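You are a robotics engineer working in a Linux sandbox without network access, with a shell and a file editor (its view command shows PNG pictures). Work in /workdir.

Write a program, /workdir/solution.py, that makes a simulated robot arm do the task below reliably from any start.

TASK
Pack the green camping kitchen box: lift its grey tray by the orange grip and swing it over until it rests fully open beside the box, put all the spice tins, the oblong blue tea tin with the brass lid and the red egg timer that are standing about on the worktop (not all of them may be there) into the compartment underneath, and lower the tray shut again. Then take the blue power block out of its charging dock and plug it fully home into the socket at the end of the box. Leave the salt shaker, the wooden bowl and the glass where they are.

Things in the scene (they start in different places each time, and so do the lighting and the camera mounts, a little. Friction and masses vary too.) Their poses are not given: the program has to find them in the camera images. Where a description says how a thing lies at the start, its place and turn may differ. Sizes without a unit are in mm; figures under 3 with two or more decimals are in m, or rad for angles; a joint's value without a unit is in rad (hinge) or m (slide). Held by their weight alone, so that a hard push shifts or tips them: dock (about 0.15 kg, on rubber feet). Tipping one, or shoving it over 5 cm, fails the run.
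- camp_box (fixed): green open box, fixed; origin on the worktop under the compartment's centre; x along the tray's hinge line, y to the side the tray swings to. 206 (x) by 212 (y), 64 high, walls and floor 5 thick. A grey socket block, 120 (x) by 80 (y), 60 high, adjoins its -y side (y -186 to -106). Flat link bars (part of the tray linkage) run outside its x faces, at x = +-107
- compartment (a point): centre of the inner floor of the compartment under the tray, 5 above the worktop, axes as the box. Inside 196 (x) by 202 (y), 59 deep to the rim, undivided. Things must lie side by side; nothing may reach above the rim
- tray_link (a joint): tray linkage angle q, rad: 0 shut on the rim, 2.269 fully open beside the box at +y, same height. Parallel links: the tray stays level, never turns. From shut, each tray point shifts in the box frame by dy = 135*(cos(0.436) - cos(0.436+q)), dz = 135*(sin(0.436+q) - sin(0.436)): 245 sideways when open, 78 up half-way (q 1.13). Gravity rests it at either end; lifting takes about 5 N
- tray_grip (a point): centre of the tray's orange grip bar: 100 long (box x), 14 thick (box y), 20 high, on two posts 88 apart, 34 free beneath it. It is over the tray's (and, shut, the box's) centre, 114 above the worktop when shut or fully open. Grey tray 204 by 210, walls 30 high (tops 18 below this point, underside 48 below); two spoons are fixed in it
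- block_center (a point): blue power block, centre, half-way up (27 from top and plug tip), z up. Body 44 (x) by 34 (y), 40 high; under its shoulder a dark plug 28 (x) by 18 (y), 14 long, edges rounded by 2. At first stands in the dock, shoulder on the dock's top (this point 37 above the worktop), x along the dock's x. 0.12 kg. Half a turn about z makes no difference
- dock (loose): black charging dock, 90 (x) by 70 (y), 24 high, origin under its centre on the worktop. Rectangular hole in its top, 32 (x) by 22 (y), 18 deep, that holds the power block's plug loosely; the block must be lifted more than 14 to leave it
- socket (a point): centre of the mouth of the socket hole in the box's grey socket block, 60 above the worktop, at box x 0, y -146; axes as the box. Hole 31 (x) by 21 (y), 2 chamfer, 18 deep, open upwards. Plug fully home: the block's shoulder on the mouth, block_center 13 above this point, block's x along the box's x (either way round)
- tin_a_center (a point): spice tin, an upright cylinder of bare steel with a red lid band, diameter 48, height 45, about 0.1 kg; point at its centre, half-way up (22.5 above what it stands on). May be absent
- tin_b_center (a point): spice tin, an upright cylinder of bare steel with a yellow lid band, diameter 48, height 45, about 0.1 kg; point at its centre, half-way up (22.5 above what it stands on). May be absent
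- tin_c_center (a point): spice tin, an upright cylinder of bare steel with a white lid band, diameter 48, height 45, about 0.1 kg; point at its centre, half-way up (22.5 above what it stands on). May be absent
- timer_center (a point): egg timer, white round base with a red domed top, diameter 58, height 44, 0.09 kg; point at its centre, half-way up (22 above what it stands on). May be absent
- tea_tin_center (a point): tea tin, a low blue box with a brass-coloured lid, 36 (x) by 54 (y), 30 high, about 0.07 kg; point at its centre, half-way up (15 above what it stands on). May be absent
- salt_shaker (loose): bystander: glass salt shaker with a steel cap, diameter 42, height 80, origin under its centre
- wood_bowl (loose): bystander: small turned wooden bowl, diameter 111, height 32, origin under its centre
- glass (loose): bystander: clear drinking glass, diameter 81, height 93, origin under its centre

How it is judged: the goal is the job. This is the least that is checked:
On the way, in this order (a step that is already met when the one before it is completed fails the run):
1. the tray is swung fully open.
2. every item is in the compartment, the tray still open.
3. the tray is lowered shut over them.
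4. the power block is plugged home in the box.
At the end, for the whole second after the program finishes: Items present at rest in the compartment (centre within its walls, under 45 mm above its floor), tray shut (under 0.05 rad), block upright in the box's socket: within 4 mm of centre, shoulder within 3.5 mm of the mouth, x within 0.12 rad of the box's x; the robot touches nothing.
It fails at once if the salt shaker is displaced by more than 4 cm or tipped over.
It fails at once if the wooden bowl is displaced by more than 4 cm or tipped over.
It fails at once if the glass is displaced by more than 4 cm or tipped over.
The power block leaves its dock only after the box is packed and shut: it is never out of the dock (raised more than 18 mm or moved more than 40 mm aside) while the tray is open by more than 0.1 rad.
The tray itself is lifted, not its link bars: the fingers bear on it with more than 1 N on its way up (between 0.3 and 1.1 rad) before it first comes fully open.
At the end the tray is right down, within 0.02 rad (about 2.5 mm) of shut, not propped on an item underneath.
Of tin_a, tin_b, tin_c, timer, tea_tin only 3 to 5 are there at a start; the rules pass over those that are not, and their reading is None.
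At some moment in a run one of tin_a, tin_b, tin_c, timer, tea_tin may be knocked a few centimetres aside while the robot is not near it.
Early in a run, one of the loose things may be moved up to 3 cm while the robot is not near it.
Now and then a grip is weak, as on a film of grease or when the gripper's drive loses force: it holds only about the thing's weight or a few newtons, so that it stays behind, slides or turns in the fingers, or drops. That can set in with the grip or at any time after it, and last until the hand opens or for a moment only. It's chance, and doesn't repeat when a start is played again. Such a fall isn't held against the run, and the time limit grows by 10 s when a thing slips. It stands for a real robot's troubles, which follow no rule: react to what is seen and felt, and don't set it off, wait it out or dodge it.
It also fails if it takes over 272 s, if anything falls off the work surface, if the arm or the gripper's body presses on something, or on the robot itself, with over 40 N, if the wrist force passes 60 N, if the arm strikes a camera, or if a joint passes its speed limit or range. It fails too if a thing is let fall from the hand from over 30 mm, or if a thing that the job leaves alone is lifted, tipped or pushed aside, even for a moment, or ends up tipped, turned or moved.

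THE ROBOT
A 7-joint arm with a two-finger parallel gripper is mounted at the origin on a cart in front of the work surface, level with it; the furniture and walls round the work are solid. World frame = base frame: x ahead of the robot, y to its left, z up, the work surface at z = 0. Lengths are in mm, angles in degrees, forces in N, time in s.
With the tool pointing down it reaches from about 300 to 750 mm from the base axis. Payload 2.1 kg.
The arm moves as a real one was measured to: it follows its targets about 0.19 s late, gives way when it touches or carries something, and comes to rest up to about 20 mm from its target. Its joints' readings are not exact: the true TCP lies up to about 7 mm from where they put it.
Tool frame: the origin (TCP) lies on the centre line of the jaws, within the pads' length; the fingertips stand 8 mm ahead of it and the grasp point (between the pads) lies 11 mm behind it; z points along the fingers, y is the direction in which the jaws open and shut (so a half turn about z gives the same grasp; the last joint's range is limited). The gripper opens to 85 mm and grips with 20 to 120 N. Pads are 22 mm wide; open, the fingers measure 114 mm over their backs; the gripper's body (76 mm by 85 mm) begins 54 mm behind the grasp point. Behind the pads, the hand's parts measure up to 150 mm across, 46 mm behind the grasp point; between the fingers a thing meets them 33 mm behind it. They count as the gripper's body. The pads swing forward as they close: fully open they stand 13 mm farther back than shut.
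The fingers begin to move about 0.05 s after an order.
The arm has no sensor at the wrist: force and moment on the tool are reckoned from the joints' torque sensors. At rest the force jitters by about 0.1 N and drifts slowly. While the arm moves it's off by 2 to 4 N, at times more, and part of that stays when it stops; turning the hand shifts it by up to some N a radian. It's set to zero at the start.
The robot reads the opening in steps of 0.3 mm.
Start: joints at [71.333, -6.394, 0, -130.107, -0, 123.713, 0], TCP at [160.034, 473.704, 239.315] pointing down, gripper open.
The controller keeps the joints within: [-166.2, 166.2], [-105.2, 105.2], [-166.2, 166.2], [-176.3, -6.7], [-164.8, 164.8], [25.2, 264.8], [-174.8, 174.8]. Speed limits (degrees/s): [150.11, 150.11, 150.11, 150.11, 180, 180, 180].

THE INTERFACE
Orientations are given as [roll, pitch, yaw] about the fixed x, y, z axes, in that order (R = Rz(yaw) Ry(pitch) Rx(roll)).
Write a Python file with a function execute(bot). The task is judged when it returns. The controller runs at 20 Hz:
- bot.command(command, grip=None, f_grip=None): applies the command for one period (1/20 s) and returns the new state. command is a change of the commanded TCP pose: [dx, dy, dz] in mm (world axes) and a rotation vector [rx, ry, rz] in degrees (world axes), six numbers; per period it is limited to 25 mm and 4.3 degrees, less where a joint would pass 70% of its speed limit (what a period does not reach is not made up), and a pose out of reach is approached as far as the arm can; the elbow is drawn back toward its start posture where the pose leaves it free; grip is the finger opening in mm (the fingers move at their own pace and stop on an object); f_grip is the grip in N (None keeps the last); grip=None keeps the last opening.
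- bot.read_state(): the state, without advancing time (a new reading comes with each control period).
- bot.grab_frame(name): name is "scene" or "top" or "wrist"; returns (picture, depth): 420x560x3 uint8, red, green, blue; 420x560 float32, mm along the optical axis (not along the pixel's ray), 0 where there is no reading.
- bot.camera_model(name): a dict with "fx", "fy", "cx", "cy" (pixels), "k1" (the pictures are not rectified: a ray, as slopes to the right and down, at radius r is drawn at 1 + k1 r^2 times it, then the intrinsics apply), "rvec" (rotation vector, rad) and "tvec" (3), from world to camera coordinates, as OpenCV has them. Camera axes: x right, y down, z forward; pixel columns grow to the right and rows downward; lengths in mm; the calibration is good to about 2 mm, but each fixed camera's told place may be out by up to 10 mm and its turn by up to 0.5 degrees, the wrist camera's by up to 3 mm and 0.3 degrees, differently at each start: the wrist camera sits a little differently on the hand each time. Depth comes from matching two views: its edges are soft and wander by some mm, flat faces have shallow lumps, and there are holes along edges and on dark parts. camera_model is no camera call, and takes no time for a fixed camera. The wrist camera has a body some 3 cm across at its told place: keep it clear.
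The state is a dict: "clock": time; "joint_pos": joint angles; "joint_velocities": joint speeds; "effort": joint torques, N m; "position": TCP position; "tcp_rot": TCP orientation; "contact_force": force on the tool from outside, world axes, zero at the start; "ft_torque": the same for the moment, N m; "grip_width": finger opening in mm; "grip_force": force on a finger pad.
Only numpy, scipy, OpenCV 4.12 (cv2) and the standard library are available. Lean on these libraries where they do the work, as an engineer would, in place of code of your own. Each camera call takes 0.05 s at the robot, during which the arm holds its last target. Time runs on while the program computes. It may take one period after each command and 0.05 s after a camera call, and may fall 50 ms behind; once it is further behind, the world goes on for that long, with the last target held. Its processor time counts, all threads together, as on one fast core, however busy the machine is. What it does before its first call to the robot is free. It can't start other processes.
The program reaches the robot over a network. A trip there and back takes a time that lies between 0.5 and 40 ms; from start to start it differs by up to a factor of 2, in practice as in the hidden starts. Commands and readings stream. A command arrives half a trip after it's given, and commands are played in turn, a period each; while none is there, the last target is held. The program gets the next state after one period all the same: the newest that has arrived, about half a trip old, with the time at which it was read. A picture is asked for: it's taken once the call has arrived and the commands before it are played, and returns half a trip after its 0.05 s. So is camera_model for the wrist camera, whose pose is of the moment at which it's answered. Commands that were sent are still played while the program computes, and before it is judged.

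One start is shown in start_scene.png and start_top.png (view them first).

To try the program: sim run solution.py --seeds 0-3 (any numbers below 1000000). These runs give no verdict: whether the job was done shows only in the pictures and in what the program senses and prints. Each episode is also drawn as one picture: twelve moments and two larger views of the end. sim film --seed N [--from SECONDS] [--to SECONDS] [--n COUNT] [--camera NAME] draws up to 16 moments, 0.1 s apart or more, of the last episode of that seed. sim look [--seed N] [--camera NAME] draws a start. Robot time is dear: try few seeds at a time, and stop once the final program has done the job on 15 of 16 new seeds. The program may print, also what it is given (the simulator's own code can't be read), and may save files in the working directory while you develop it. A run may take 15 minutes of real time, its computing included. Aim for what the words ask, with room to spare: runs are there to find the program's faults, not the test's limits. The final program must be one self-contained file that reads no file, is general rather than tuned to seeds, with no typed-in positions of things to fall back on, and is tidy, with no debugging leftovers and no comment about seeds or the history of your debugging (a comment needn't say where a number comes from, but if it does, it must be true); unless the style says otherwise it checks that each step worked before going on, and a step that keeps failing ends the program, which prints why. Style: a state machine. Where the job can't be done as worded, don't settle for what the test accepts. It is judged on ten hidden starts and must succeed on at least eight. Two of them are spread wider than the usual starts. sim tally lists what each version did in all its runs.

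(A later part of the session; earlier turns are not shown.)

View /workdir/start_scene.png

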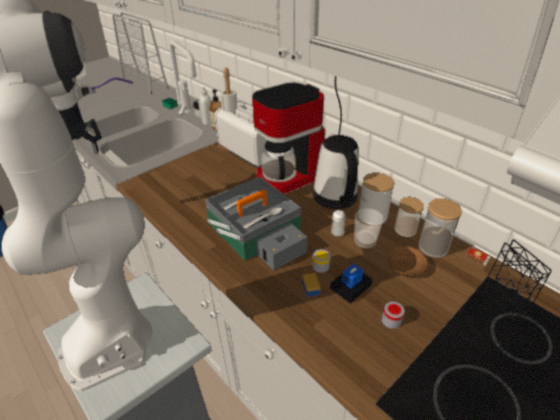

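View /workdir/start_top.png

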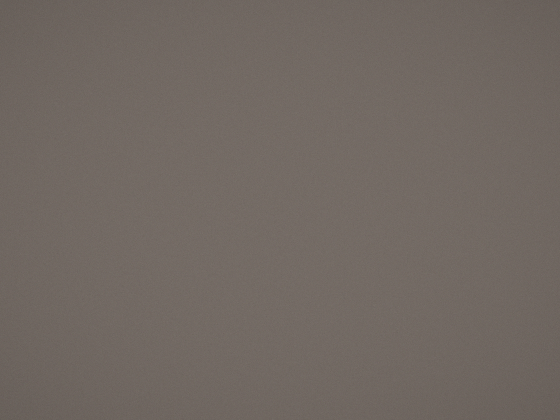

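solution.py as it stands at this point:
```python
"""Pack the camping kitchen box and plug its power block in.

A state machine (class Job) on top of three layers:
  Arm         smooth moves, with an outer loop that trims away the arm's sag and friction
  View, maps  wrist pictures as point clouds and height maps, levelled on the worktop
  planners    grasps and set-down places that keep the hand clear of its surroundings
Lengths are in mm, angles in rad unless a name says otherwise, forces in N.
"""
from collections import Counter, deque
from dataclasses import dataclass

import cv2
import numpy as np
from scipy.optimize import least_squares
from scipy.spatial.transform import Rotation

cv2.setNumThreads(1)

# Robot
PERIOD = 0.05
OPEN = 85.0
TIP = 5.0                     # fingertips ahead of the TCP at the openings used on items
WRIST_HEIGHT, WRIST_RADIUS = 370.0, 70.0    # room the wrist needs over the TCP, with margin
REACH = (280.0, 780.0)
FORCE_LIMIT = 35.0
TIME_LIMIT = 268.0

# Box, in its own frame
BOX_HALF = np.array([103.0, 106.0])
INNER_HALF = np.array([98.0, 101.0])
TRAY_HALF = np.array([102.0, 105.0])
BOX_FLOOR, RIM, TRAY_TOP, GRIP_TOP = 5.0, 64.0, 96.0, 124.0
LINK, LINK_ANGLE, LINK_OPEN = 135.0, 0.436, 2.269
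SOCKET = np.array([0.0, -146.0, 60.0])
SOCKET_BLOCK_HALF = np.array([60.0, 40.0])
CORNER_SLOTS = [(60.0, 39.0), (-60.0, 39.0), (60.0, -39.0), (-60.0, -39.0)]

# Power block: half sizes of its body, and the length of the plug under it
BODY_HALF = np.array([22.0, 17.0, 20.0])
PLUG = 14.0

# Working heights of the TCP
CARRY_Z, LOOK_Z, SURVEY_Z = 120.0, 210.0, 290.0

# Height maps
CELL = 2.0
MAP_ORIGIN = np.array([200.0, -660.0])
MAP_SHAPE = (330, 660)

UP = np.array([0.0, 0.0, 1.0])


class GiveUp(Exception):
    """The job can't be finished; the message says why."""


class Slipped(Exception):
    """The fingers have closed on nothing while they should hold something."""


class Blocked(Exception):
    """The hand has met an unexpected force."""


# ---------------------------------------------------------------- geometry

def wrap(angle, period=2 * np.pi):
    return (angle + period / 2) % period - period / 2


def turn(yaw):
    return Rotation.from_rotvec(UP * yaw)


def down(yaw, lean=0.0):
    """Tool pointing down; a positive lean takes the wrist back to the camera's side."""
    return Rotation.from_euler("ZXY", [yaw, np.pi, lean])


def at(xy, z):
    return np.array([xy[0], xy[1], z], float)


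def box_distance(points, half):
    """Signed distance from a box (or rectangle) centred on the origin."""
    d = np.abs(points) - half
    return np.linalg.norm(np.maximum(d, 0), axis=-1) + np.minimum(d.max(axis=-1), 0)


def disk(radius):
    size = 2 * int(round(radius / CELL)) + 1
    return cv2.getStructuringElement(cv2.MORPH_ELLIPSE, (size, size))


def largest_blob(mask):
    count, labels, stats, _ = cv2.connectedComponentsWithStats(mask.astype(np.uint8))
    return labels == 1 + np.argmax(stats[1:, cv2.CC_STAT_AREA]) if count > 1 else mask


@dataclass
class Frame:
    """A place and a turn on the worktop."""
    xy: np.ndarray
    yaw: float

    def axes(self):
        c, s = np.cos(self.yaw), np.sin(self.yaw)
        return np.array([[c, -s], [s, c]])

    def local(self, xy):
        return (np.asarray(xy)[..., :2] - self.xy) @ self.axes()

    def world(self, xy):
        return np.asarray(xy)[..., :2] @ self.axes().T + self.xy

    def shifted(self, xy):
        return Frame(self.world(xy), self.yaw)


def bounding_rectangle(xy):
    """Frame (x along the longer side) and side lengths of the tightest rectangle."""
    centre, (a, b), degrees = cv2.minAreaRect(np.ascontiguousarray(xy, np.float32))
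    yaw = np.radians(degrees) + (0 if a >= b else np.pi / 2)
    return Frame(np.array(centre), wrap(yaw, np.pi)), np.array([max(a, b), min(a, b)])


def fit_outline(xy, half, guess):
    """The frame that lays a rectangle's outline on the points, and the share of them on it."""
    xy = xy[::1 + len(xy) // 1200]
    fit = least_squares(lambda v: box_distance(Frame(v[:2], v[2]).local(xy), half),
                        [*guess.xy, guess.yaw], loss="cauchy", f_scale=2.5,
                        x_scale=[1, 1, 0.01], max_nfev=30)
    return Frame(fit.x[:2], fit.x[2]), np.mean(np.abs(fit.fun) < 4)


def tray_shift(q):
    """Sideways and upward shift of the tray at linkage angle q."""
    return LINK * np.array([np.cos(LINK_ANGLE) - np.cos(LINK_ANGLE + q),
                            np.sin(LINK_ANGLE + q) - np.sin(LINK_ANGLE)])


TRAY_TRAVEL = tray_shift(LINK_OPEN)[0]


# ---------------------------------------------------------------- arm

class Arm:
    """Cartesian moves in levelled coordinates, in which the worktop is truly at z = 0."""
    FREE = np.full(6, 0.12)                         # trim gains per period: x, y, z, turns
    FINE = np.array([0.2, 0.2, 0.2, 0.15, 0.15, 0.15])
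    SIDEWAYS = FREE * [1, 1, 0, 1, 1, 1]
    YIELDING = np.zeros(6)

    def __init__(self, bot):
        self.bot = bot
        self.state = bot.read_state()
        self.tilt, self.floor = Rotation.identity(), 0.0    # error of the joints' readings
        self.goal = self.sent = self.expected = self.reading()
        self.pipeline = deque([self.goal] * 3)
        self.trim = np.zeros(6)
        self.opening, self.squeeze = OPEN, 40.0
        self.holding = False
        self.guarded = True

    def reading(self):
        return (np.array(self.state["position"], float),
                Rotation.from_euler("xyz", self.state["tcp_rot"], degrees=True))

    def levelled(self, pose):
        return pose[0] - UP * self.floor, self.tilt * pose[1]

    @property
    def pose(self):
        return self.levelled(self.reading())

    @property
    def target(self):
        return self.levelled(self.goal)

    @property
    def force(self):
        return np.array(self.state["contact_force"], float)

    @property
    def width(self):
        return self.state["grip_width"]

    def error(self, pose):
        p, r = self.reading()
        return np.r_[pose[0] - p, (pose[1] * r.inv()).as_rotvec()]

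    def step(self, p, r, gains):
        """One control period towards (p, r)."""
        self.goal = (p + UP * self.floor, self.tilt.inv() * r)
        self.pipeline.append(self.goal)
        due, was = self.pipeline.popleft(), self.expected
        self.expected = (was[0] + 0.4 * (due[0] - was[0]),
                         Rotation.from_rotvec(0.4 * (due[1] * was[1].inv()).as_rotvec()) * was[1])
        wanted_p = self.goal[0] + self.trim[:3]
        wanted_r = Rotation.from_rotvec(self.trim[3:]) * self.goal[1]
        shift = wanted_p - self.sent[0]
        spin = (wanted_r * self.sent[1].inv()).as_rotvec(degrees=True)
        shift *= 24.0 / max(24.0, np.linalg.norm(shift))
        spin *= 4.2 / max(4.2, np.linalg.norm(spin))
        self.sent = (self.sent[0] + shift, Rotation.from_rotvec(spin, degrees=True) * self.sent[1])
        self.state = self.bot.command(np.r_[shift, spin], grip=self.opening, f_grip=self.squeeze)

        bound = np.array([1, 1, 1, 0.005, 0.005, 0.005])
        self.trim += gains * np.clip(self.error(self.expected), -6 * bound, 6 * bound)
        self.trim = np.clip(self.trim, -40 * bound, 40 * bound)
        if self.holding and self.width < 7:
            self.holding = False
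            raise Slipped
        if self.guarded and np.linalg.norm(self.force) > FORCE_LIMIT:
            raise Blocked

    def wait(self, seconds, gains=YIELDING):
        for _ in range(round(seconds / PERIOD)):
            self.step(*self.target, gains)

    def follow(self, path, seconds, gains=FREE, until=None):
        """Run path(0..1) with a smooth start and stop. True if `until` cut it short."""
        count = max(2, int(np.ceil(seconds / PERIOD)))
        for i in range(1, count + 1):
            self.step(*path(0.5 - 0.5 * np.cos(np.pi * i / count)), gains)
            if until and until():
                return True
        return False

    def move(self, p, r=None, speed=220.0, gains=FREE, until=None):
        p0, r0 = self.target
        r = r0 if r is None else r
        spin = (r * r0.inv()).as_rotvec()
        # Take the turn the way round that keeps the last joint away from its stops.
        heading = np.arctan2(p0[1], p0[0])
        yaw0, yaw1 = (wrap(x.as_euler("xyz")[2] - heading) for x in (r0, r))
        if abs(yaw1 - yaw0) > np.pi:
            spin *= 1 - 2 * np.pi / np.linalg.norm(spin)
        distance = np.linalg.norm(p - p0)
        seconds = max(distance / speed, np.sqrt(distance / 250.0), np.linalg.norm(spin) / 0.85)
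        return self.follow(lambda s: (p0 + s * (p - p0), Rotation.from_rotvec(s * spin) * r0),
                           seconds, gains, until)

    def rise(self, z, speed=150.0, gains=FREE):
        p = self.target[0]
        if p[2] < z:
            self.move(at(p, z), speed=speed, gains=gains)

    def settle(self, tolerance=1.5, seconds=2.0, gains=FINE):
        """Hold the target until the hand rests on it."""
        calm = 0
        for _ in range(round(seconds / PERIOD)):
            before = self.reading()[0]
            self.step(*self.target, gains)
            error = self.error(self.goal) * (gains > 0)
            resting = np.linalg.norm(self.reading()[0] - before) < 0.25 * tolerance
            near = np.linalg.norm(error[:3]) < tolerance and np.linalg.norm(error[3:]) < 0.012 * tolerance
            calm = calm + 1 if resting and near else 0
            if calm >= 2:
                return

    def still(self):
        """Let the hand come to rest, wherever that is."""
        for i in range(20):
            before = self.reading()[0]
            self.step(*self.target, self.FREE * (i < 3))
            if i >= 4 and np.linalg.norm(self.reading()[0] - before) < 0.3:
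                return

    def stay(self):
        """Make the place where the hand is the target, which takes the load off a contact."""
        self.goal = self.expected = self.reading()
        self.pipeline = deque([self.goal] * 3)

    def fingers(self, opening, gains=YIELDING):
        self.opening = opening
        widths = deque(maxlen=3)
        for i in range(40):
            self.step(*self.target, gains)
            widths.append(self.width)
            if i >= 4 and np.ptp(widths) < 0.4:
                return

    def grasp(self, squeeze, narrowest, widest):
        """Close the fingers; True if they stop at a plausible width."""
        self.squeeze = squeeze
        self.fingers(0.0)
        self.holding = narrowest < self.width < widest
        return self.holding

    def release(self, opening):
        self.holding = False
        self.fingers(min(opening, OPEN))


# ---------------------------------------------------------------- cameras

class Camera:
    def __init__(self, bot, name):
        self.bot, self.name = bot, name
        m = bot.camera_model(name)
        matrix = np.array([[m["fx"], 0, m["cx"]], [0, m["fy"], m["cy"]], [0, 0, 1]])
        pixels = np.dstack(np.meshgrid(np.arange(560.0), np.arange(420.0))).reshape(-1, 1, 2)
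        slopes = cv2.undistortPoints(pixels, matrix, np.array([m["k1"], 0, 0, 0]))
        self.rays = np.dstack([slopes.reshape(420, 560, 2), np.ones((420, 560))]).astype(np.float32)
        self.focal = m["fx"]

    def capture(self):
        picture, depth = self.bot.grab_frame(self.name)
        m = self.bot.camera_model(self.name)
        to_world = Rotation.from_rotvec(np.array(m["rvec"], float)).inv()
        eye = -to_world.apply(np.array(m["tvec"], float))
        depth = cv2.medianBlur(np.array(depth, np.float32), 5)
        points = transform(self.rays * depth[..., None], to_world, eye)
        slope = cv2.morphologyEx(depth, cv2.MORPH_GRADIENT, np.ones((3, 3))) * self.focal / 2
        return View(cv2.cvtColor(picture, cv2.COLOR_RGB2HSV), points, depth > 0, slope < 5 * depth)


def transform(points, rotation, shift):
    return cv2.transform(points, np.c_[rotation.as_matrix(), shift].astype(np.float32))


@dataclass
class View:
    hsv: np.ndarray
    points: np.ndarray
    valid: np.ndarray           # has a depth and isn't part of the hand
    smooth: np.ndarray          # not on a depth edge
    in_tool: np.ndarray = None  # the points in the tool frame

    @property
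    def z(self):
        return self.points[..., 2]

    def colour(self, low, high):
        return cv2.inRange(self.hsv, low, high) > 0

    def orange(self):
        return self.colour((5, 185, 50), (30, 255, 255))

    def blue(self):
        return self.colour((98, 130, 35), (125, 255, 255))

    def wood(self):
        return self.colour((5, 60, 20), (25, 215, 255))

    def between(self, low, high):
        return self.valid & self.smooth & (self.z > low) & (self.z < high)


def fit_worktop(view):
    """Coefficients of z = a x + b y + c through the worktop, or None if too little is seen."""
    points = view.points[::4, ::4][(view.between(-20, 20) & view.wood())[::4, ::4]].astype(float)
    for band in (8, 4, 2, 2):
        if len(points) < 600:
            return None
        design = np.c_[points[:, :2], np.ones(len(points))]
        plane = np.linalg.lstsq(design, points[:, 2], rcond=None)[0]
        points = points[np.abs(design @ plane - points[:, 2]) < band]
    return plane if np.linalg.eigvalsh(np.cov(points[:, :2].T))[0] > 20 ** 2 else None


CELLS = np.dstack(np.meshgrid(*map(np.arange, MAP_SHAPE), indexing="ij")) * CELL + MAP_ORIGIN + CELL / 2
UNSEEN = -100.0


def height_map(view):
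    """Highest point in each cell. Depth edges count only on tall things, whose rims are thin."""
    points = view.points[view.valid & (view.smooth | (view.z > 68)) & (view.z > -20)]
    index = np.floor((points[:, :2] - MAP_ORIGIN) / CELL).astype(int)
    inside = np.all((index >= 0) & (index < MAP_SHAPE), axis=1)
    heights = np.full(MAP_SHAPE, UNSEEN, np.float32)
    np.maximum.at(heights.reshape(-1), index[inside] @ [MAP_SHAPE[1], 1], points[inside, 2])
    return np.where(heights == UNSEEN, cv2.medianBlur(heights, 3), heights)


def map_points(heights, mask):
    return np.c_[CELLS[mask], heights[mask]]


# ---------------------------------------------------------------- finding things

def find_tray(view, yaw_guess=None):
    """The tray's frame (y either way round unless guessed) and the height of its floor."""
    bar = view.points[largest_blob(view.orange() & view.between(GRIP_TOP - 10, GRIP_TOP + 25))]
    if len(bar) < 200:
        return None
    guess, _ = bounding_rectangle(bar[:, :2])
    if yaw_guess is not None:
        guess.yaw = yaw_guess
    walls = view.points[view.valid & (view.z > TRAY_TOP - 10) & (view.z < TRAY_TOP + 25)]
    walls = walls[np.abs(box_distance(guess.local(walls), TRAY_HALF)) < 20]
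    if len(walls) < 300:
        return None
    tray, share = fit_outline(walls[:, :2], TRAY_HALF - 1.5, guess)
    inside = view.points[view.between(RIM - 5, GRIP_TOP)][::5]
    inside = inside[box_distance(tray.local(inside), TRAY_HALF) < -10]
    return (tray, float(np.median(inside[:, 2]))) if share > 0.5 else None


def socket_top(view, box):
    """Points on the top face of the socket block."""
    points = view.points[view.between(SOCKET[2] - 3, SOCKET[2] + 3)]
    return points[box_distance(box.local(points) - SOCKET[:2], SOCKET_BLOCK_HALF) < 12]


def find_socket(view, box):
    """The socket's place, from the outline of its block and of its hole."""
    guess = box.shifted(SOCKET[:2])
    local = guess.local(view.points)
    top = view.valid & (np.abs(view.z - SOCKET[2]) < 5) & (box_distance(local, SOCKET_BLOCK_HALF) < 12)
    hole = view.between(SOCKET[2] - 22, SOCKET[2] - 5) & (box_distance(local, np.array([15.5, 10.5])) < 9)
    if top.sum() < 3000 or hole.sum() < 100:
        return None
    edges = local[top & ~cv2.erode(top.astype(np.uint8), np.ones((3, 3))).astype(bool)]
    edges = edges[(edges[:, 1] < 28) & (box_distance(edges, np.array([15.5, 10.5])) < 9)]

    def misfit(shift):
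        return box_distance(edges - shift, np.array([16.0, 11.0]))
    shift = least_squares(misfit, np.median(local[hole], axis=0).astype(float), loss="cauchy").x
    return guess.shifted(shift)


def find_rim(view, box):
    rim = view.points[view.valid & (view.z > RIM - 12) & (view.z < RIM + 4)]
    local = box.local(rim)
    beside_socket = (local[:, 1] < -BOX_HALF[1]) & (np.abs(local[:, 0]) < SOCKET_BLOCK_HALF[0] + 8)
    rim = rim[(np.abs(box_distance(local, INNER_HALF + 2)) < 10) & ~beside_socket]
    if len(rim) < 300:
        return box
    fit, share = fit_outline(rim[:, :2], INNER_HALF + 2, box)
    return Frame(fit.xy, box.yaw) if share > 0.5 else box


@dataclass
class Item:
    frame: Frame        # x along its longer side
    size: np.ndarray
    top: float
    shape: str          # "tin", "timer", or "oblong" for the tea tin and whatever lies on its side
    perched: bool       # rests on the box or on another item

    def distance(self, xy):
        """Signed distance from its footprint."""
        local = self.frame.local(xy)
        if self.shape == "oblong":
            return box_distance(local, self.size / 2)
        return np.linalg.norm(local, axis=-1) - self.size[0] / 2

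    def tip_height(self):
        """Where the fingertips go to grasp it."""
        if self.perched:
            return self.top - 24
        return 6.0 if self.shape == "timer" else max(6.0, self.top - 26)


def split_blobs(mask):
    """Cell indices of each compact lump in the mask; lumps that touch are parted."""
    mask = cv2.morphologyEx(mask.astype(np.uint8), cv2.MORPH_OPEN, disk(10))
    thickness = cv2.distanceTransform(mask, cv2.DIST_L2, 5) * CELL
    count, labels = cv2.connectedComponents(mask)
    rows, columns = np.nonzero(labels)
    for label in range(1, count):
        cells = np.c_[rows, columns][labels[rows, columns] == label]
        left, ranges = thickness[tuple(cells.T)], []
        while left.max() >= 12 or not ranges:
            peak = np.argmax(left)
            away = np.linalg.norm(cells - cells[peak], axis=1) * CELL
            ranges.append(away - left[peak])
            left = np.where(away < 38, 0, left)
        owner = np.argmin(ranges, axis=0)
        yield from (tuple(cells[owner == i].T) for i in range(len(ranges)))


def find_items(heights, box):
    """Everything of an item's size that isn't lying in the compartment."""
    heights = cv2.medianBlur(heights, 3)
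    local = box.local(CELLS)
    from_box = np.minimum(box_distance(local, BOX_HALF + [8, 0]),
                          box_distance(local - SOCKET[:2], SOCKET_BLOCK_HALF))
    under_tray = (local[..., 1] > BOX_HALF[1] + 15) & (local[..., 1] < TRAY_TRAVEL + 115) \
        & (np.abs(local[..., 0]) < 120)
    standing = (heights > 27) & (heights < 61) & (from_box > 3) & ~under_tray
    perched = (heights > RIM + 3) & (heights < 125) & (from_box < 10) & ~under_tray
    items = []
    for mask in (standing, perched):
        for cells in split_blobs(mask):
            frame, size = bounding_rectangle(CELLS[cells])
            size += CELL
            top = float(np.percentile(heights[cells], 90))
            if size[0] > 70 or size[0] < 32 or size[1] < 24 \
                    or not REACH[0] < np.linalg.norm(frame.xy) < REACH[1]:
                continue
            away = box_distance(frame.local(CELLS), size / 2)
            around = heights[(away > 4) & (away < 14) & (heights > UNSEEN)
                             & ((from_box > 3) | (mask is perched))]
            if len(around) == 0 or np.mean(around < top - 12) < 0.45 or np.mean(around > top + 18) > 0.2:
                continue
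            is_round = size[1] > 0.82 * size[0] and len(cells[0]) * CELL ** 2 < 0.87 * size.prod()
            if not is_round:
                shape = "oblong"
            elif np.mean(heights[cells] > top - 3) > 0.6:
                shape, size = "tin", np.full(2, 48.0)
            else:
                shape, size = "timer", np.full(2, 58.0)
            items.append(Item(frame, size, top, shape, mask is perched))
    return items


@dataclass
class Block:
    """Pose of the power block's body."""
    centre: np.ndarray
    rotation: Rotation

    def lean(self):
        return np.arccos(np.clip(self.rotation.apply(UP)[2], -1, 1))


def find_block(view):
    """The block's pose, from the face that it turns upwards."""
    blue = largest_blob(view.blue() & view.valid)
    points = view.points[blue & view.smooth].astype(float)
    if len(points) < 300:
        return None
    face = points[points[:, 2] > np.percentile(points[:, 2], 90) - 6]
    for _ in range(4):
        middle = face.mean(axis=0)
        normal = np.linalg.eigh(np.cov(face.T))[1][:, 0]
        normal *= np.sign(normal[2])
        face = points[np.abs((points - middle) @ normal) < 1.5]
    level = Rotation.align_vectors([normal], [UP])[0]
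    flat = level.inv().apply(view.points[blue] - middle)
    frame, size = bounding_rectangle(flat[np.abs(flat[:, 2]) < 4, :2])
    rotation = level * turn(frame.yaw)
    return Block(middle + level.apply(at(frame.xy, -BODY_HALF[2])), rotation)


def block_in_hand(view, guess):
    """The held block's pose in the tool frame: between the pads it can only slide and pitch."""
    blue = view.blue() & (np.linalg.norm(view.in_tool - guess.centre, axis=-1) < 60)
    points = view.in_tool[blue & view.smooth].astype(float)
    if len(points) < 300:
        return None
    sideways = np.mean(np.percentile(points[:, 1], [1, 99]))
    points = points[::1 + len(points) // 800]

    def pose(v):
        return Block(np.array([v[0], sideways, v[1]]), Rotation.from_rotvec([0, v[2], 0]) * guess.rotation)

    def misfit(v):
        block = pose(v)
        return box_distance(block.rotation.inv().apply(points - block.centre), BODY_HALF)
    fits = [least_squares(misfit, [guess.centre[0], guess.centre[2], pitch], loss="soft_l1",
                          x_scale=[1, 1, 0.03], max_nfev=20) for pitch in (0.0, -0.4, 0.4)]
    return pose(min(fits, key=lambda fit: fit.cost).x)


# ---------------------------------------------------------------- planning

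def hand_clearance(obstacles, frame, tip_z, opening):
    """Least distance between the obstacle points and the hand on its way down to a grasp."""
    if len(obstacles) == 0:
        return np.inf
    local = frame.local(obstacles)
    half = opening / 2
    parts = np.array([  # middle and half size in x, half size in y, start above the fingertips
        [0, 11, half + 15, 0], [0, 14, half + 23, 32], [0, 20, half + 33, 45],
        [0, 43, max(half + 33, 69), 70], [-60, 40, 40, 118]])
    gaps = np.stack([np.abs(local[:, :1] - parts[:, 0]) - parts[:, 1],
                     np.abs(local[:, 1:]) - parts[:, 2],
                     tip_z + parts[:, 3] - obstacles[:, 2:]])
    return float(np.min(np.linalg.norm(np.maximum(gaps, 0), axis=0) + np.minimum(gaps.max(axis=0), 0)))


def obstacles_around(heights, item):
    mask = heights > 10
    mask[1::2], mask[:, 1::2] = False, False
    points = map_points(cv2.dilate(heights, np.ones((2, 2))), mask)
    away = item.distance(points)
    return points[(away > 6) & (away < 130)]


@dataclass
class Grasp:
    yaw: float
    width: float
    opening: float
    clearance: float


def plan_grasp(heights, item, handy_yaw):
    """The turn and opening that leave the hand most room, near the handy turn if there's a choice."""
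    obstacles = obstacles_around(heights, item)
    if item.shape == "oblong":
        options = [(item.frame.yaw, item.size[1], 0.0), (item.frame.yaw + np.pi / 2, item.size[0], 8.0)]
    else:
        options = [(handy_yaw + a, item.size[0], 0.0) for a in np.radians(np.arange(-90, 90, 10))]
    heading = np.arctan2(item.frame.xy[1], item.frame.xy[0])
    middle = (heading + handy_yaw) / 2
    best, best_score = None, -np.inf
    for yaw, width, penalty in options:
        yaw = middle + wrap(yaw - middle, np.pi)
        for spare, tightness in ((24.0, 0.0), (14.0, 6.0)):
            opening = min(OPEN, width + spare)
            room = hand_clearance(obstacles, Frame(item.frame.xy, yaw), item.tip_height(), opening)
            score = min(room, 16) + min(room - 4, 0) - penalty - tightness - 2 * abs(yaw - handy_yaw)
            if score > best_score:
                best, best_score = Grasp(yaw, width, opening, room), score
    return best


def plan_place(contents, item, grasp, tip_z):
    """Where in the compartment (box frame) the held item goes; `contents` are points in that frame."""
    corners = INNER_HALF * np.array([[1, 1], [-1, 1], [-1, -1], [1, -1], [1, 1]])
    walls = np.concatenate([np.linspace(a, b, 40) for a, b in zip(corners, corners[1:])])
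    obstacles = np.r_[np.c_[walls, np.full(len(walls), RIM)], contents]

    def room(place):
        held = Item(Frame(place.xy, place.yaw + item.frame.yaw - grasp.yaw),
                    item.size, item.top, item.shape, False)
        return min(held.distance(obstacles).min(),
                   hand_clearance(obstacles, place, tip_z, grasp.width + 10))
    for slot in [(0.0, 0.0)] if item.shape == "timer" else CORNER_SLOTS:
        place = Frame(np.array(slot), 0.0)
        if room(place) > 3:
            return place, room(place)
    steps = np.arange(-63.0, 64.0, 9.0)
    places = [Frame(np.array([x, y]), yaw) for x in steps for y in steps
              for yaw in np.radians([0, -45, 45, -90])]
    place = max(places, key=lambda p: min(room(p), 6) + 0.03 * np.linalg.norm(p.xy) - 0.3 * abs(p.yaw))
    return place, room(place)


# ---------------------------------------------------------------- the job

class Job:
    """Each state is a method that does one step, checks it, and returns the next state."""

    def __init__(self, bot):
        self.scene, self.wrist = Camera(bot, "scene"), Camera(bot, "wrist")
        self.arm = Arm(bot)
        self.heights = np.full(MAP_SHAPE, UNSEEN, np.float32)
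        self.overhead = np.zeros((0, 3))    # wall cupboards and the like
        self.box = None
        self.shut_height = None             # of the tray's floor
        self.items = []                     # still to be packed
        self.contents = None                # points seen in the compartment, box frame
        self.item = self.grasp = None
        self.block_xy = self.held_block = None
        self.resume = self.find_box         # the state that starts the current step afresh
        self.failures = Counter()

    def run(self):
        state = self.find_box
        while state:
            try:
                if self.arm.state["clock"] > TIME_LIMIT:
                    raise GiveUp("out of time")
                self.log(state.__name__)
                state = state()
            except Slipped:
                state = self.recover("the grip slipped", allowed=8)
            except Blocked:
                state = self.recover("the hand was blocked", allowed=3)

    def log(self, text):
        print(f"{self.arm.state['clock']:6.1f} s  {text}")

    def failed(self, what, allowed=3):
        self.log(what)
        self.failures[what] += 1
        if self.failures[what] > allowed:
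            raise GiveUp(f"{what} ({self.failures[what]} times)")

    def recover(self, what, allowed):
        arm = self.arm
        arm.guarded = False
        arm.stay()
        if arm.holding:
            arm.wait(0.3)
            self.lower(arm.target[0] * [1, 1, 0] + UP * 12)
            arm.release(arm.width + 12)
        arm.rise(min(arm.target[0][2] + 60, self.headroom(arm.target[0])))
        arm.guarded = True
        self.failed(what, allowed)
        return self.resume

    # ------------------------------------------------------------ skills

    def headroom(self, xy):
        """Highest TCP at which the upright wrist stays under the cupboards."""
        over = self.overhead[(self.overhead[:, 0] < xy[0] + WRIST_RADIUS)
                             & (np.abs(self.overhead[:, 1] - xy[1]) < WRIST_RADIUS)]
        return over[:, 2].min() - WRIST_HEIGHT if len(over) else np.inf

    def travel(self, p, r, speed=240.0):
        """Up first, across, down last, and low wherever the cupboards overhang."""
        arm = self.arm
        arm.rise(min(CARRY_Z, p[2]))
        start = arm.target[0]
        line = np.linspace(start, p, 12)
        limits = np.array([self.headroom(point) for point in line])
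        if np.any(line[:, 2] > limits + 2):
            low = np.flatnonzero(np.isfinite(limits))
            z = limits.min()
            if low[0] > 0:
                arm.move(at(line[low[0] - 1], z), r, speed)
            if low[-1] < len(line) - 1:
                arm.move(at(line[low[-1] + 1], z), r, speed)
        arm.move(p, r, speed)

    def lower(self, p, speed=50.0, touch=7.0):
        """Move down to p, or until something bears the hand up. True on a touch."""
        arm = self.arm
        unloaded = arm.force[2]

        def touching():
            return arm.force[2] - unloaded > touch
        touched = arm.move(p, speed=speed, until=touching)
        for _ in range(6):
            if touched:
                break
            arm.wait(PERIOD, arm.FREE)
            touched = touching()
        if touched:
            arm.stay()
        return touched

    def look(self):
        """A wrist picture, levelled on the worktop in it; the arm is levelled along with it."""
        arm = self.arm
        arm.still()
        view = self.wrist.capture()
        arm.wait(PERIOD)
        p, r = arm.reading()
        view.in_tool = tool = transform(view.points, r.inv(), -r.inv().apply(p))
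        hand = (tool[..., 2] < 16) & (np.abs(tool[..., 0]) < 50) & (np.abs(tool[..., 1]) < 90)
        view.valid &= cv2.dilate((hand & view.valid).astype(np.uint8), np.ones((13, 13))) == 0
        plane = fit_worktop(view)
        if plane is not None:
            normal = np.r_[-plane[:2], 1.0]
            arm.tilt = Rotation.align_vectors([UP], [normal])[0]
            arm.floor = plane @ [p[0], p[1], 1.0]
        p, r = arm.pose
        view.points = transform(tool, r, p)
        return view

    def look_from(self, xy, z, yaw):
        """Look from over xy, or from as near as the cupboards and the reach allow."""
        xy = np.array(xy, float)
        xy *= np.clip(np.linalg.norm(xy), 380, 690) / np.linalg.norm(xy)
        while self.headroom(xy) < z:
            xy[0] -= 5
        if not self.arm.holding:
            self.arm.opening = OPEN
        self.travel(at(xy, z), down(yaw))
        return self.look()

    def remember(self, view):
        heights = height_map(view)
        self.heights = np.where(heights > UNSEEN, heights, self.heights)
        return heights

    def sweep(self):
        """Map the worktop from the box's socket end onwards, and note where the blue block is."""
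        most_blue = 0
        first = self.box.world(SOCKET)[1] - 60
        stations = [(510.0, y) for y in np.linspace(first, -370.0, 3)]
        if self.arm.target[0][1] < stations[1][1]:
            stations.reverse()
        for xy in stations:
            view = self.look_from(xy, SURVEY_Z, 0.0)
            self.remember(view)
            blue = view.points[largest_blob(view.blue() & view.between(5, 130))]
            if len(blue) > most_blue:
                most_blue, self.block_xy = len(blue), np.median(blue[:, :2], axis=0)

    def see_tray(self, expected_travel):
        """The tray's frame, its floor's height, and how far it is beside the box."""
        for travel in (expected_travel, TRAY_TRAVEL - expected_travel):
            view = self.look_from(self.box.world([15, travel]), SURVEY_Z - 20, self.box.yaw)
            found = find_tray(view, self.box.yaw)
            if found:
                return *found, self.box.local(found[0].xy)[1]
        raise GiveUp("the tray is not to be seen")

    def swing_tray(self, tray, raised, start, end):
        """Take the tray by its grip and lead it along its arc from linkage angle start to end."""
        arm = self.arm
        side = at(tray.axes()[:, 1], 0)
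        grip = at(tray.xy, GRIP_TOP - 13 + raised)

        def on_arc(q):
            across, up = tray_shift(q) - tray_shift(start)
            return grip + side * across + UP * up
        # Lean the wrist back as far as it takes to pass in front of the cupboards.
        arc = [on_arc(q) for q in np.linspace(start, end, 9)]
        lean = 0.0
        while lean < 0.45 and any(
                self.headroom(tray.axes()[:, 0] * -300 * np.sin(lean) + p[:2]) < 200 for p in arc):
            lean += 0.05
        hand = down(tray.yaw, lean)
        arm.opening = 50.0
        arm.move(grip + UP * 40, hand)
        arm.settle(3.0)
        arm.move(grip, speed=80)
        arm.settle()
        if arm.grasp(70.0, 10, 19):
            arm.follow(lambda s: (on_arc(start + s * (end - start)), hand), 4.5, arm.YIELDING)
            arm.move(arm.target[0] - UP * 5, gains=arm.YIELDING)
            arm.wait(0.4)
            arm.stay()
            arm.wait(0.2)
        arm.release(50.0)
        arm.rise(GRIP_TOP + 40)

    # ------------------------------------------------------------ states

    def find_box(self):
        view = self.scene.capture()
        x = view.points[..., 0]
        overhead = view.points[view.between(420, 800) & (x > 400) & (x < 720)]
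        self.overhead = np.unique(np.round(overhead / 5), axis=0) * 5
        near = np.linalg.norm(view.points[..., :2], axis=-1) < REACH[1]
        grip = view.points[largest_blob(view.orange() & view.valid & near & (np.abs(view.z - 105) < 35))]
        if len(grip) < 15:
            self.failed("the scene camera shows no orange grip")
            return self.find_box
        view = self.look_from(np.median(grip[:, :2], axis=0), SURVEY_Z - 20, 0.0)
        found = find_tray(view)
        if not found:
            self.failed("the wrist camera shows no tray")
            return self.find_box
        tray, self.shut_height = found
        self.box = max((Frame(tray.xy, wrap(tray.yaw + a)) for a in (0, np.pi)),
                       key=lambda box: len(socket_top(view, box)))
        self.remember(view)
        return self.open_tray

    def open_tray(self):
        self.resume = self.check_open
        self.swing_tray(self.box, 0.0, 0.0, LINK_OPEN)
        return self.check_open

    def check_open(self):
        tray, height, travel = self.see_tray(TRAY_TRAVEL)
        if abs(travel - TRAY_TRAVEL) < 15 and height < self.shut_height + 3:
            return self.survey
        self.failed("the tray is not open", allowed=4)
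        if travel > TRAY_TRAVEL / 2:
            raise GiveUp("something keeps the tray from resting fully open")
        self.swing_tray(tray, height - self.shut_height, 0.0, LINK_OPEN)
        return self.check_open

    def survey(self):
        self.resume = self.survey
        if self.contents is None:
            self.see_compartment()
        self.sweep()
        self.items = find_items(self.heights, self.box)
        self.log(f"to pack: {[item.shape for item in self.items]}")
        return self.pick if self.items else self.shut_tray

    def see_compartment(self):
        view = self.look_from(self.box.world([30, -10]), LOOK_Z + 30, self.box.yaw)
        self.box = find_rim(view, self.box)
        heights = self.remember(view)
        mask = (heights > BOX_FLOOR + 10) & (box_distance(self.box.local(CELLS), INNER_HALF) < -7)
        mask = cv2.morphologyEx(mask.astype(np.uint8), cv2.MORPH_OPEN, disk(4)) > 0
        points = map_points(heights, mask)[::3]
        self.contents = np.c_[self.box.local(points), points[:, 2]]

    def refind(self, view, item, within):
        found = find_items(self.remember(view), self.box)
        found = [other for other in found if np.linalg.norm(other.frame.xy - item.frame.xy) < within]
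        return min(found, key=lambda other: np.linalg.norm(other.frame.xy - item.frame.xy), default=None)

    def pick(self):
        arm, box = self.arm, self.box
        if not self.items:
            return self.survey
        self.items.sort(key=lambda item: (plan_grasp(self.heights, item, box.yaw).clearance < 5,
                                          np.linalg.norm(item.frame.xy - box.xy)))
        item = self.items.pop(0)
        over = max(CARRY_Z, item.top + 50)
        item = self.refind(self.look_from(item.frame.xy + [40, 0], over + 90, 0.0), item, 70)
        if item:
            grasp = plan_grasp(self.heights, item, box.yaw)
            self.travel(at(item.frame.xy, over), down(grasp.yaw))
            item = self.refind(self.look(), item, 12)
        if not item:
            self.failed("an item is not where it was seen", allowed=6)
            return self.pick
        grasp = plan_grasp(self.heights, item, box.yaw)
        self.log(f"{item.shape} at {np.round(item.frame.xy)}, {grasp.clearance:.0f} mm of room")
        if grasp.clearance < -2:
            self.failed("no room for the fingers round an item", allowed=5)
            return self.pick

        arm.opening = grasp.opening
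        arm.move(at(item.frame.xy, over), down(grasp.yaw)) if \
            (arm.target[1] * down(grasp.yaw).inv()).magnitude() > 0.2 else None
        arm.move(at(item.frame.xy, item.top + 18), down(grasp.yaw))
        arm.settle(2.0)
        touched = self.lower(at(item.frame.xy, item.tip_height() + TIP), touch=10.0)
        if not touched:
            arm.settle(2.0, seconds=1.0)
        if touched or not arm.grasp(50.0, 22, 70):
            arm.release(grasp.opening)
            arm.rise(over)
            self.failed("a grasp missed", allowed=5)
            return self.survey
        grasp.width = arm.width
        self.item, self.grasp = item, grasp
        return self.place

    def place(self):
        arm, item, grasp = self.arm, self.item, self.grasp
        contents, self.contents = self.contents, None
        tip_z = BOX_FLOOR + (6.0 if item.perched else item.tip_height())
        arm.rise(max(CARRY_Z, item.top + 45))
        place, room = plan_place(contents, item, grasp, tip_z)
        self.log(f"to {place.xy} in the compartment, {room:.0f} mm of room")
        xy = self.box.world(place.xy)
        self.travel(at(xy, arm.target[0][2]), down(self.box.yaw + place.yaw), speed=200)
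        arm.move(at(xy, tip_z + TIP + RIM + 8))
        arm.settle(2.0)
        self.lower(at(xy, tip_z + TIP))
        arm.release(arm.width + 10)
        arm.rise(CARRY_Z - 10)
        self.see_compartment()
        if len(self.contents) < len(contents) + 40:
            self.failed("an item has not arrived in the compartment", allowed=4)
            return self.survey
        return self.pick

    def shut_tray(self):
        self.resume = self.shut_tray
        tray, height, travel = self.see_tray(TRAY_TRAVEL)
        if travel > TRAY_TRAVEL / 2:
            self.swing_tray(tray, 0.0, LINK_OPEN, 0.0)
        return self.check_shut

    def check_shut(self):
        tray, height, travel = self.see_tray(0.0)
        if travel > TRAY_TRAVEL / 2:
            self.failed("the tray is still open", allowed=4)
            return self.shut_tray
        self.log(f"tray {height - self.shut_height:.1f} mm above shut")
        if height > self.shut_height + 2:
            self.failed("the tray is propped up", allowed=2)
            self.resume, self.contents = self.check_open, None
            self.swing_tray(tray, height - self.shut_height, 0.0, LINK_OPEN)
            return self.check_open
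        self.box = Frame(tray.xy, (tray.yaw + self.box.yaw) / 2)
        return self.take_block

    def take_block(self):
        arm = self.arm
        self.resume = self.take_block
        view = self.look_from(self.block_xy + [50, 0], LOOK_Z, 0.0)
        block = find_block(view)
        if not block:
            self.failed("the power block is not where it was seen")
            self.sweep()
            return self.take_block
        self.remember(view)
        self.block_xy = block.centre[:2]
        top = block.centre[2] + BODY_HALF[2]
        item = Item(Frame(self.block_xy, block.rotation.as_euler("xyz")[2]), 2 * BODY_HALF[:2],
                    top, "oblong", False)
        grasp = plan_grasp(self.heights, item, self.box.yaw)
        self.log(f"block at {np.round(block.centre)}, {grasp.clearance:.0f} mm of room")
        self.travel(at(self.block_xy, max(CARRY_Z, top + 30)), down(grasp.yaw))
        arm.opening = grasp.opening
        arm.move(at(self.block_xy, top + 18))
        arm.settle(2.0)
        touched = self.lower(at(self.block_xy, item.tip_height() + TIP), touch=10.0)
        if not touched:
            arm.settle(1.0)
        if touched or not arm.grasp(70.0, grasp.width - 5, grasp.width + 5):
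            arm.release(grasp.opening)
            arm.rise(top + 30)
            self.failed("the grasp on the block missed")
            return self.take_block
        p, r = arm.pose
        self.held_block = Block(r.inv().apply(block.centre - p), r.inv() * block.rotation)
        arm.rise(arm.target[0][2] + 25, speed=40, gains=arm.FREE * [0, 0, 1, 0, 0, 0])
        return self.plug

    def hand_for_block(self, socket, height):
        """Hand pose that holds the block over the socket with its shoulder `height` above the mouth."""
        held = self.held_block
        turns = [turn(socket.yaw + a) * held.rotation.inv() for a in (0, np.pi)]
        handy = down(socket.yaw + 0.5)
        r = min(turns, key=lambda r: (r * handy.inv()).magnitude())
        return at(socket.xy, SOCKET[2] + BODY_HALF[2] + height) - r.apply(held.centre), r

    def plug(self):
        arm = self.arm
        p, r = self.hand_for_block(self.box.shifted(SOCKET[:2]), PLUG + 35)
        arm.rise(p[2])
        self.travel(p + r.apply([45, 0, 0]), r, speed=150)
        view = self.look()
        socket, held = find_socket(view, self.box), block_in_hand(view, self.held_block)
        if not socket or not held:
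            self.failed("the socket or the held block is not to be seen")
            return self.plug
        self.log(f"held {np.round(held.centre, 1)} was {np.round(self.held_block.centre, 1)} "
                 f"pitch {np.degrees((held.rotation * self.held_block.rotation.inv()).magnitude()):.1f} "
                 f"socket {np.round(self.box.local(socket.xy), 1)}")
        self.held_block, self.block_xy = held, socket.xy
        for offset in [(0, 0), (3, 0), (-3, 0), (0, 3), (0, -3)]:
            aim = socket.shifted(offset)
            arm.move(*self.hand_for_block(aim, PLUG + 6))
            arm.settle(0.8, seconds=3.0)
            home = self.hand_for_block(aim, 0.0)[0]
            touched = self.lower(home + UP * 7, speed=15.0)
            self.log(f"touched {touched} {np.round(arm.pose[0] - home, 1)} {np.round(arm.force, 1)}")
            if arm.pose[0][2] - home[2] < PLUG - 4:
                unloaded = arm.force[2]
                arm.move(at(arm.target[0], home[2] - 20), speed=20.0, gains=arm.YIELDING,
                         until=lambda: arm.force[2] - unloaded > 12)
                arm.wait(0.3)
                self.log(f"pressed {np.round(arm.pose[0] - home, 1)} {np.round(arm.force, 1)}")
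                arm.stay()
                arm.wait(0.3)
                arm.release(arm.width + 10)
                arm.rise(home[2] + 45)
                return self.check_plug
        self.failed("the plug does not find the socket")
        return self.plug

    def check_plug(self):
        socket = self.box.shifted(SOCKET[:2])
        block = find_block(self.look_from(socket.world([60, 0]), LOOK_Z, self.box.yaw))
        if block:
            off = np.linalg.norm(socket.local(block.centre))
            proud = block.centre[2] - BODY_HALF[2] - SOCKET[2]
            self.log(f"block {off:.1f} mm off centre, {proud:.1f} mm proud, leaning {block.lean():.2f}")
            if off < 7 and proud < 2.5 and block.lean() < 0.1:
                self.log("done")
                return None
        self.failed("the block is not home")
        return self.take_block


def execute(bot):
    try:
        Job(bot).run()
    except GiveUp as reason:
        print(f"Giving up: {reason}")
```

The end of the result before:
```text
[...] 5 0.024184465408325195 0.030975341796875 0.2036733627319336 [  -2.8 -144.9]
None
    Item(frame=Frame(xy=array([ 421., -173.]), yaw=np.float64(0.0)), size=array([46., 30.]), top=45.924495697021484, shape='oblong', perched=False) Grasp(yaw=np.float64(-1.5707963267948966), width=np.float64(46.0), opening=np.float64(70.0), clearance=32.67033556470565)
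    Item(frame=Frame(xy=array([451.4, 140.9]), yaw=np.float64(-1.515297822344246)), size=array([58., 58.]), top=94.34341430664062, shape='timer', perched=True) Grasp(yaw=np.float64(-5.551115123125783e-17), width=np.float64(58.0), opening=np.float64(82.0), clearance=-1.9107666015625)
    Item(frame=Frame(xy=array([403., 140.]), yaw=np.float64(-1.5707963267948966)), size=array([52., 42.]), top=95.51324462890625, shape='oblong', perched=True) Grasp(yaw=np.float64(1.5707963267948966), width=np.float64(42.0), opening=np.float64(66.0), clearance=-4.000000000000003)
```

```bash
cd /workdir; python3 - <<'E'
s=open('solution.py').read()
def R(a,b):
    global s
    assert s.count(a)==1,a
    s=s.replace(a,b)
R('def find_items(heights, box):','def find_items(heights, box, fixtures):')
R("(from_box > 3) & ~under_tray\n","(from_box > 3) & ~under_tray & ~fixtures\n")
R("if not is_round:","if not is_round or top < 38:")
R("find_items(self.heights, self.box)","find_items(self.heights, self.box, self.fixtures)")
R("find_items(self.remember(view), self.box)","find_items(self.remember(view), self.box, self.fixtures)")
R("        self.box = None\n","        self.fixtures = None                # map cells under or right beside tall appliances\n        self.box = None\n")
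R("        near = np.linalg.norm(view.points","""        view.valid &= view.z < 420
        tall = (height_map(view) > 140) & (CELLS[..., 0] > 400)
        tall = cv2.morphologyEx(tall.astype(np.uint8), cv2.MORPH_CLOSE, disk(4))
        self.fixtures = cv2.dilate(cv2.morphologyEx(tall, cv2.MORPH_OPEN, disk(4)), disk(30)) > 0
        near = np.linalg.norm(view.points""")
R("""        arm.move(at(item.frame.xy, over), down(grasp.yaw)) if \\
            (arm.target[1] * down(grasp.yaw).inv()).magnitude() > 0.2 else None
""","""        if (arm.target[1] * down(grasp.yaw).inv()).magnitude() > 0.2:
            arm.move(at(item.frame.xy, over), down(grasp.yaw))
""")
open('solution.py','w').write(s)
E
cat > go.sh <<'E'
cat solution.py harness.py $2 > dev.py; sim run dev.py --seeds $1
E
time sh go.sh 6
```

```text
seed 6: ran (169.68 s, 0.48 s of it while the program computed)
  peaks (forces smoothed over 0.04 s; joint_speed as a share of its limit): {'wrist_N': 15.83, 'joint_speed': 0.42}
  printed:
       0.0 s  find_box
       2.6 s  open_tray
      14.5 s  check_open
      16.0 s  survey
      23.0 s  to pack: ['tin', 'timer', 'tin', 'oblong', 'tin']
      23.0 s  pick
      26.1 s  tin at [ 416. -180.], 52 mm of room
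      31.2 s  place
      31.8 s  to [60. 39.] in the compartment, 6 mm of room
      41.1 s  pick
      46.0 s  tin at [ 502. -259.], 31 mm of room
      50.6 s  place
      51.3 s  to [-60.  39.] in the compartment, 6 mm of room
      60.7 s  pick
      66.1 s  tin at [ 566. -303.], 24 mm of room
      70.9 s  place
      71.5 s  to [ 60. -39.] in the compartment, 6 mm of room
      80.9 s  pick
      85.7 s  timer at [ 430. -380.], 53 mm of room
      90.2 s  place
      91.0 s  to [0. 0.] in the compartment, 18 mm of room
     100.3 s  pick
     106.6 s  oblong at [ 517. -391.], 37 mm of room
     111.7 s  place
     112.4 s  to [-60. -39.] in the compartment, 5 mm of room
     122.2 s  pick
     122.2 s  survey
     127.5 s  to pack: []
     127.5 s  shut_tray
     143.7 s  check_shut
     144.8 s  tray -0.0 mm above shut
     144.8 s  take_block
     147.9 s  block at [566. -91.  45.], 12 mm of room
     155.3 s  plug
     157.7 s  held [ 0.1 -0.4 -3.6] was [-1.4 -0.1 -1.4] pitch 0.1 socket [  -2.2 -146.4]
     162.0 s  touched True [-3.7 -0.5 14.3] [ 1.7 -5.2  6.7]
     164.9 s  touched False [-2.8  0.3  8.5] [ 2.6 -5.3 -1. ]
     166.0 s  pressed [-1.7  0.3  0.4] [-3.4 -6.5 15.6]
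     167.1 s  check_plug
     168.3 s  block 1.9 mm off centre, 0.3 mm proud, leaning 0.00
     168.3 s  done
    tag 853539 box Frame(xy=array([499.08716416, 216.79035037]), yaw=np.float64(-0.030260896272763835))
seed 6 drawn, picture: /workdir/pics/film_5_6.png
1 run

real	5m38.387s
user	0m0.050s
sys	0m0.018s
```

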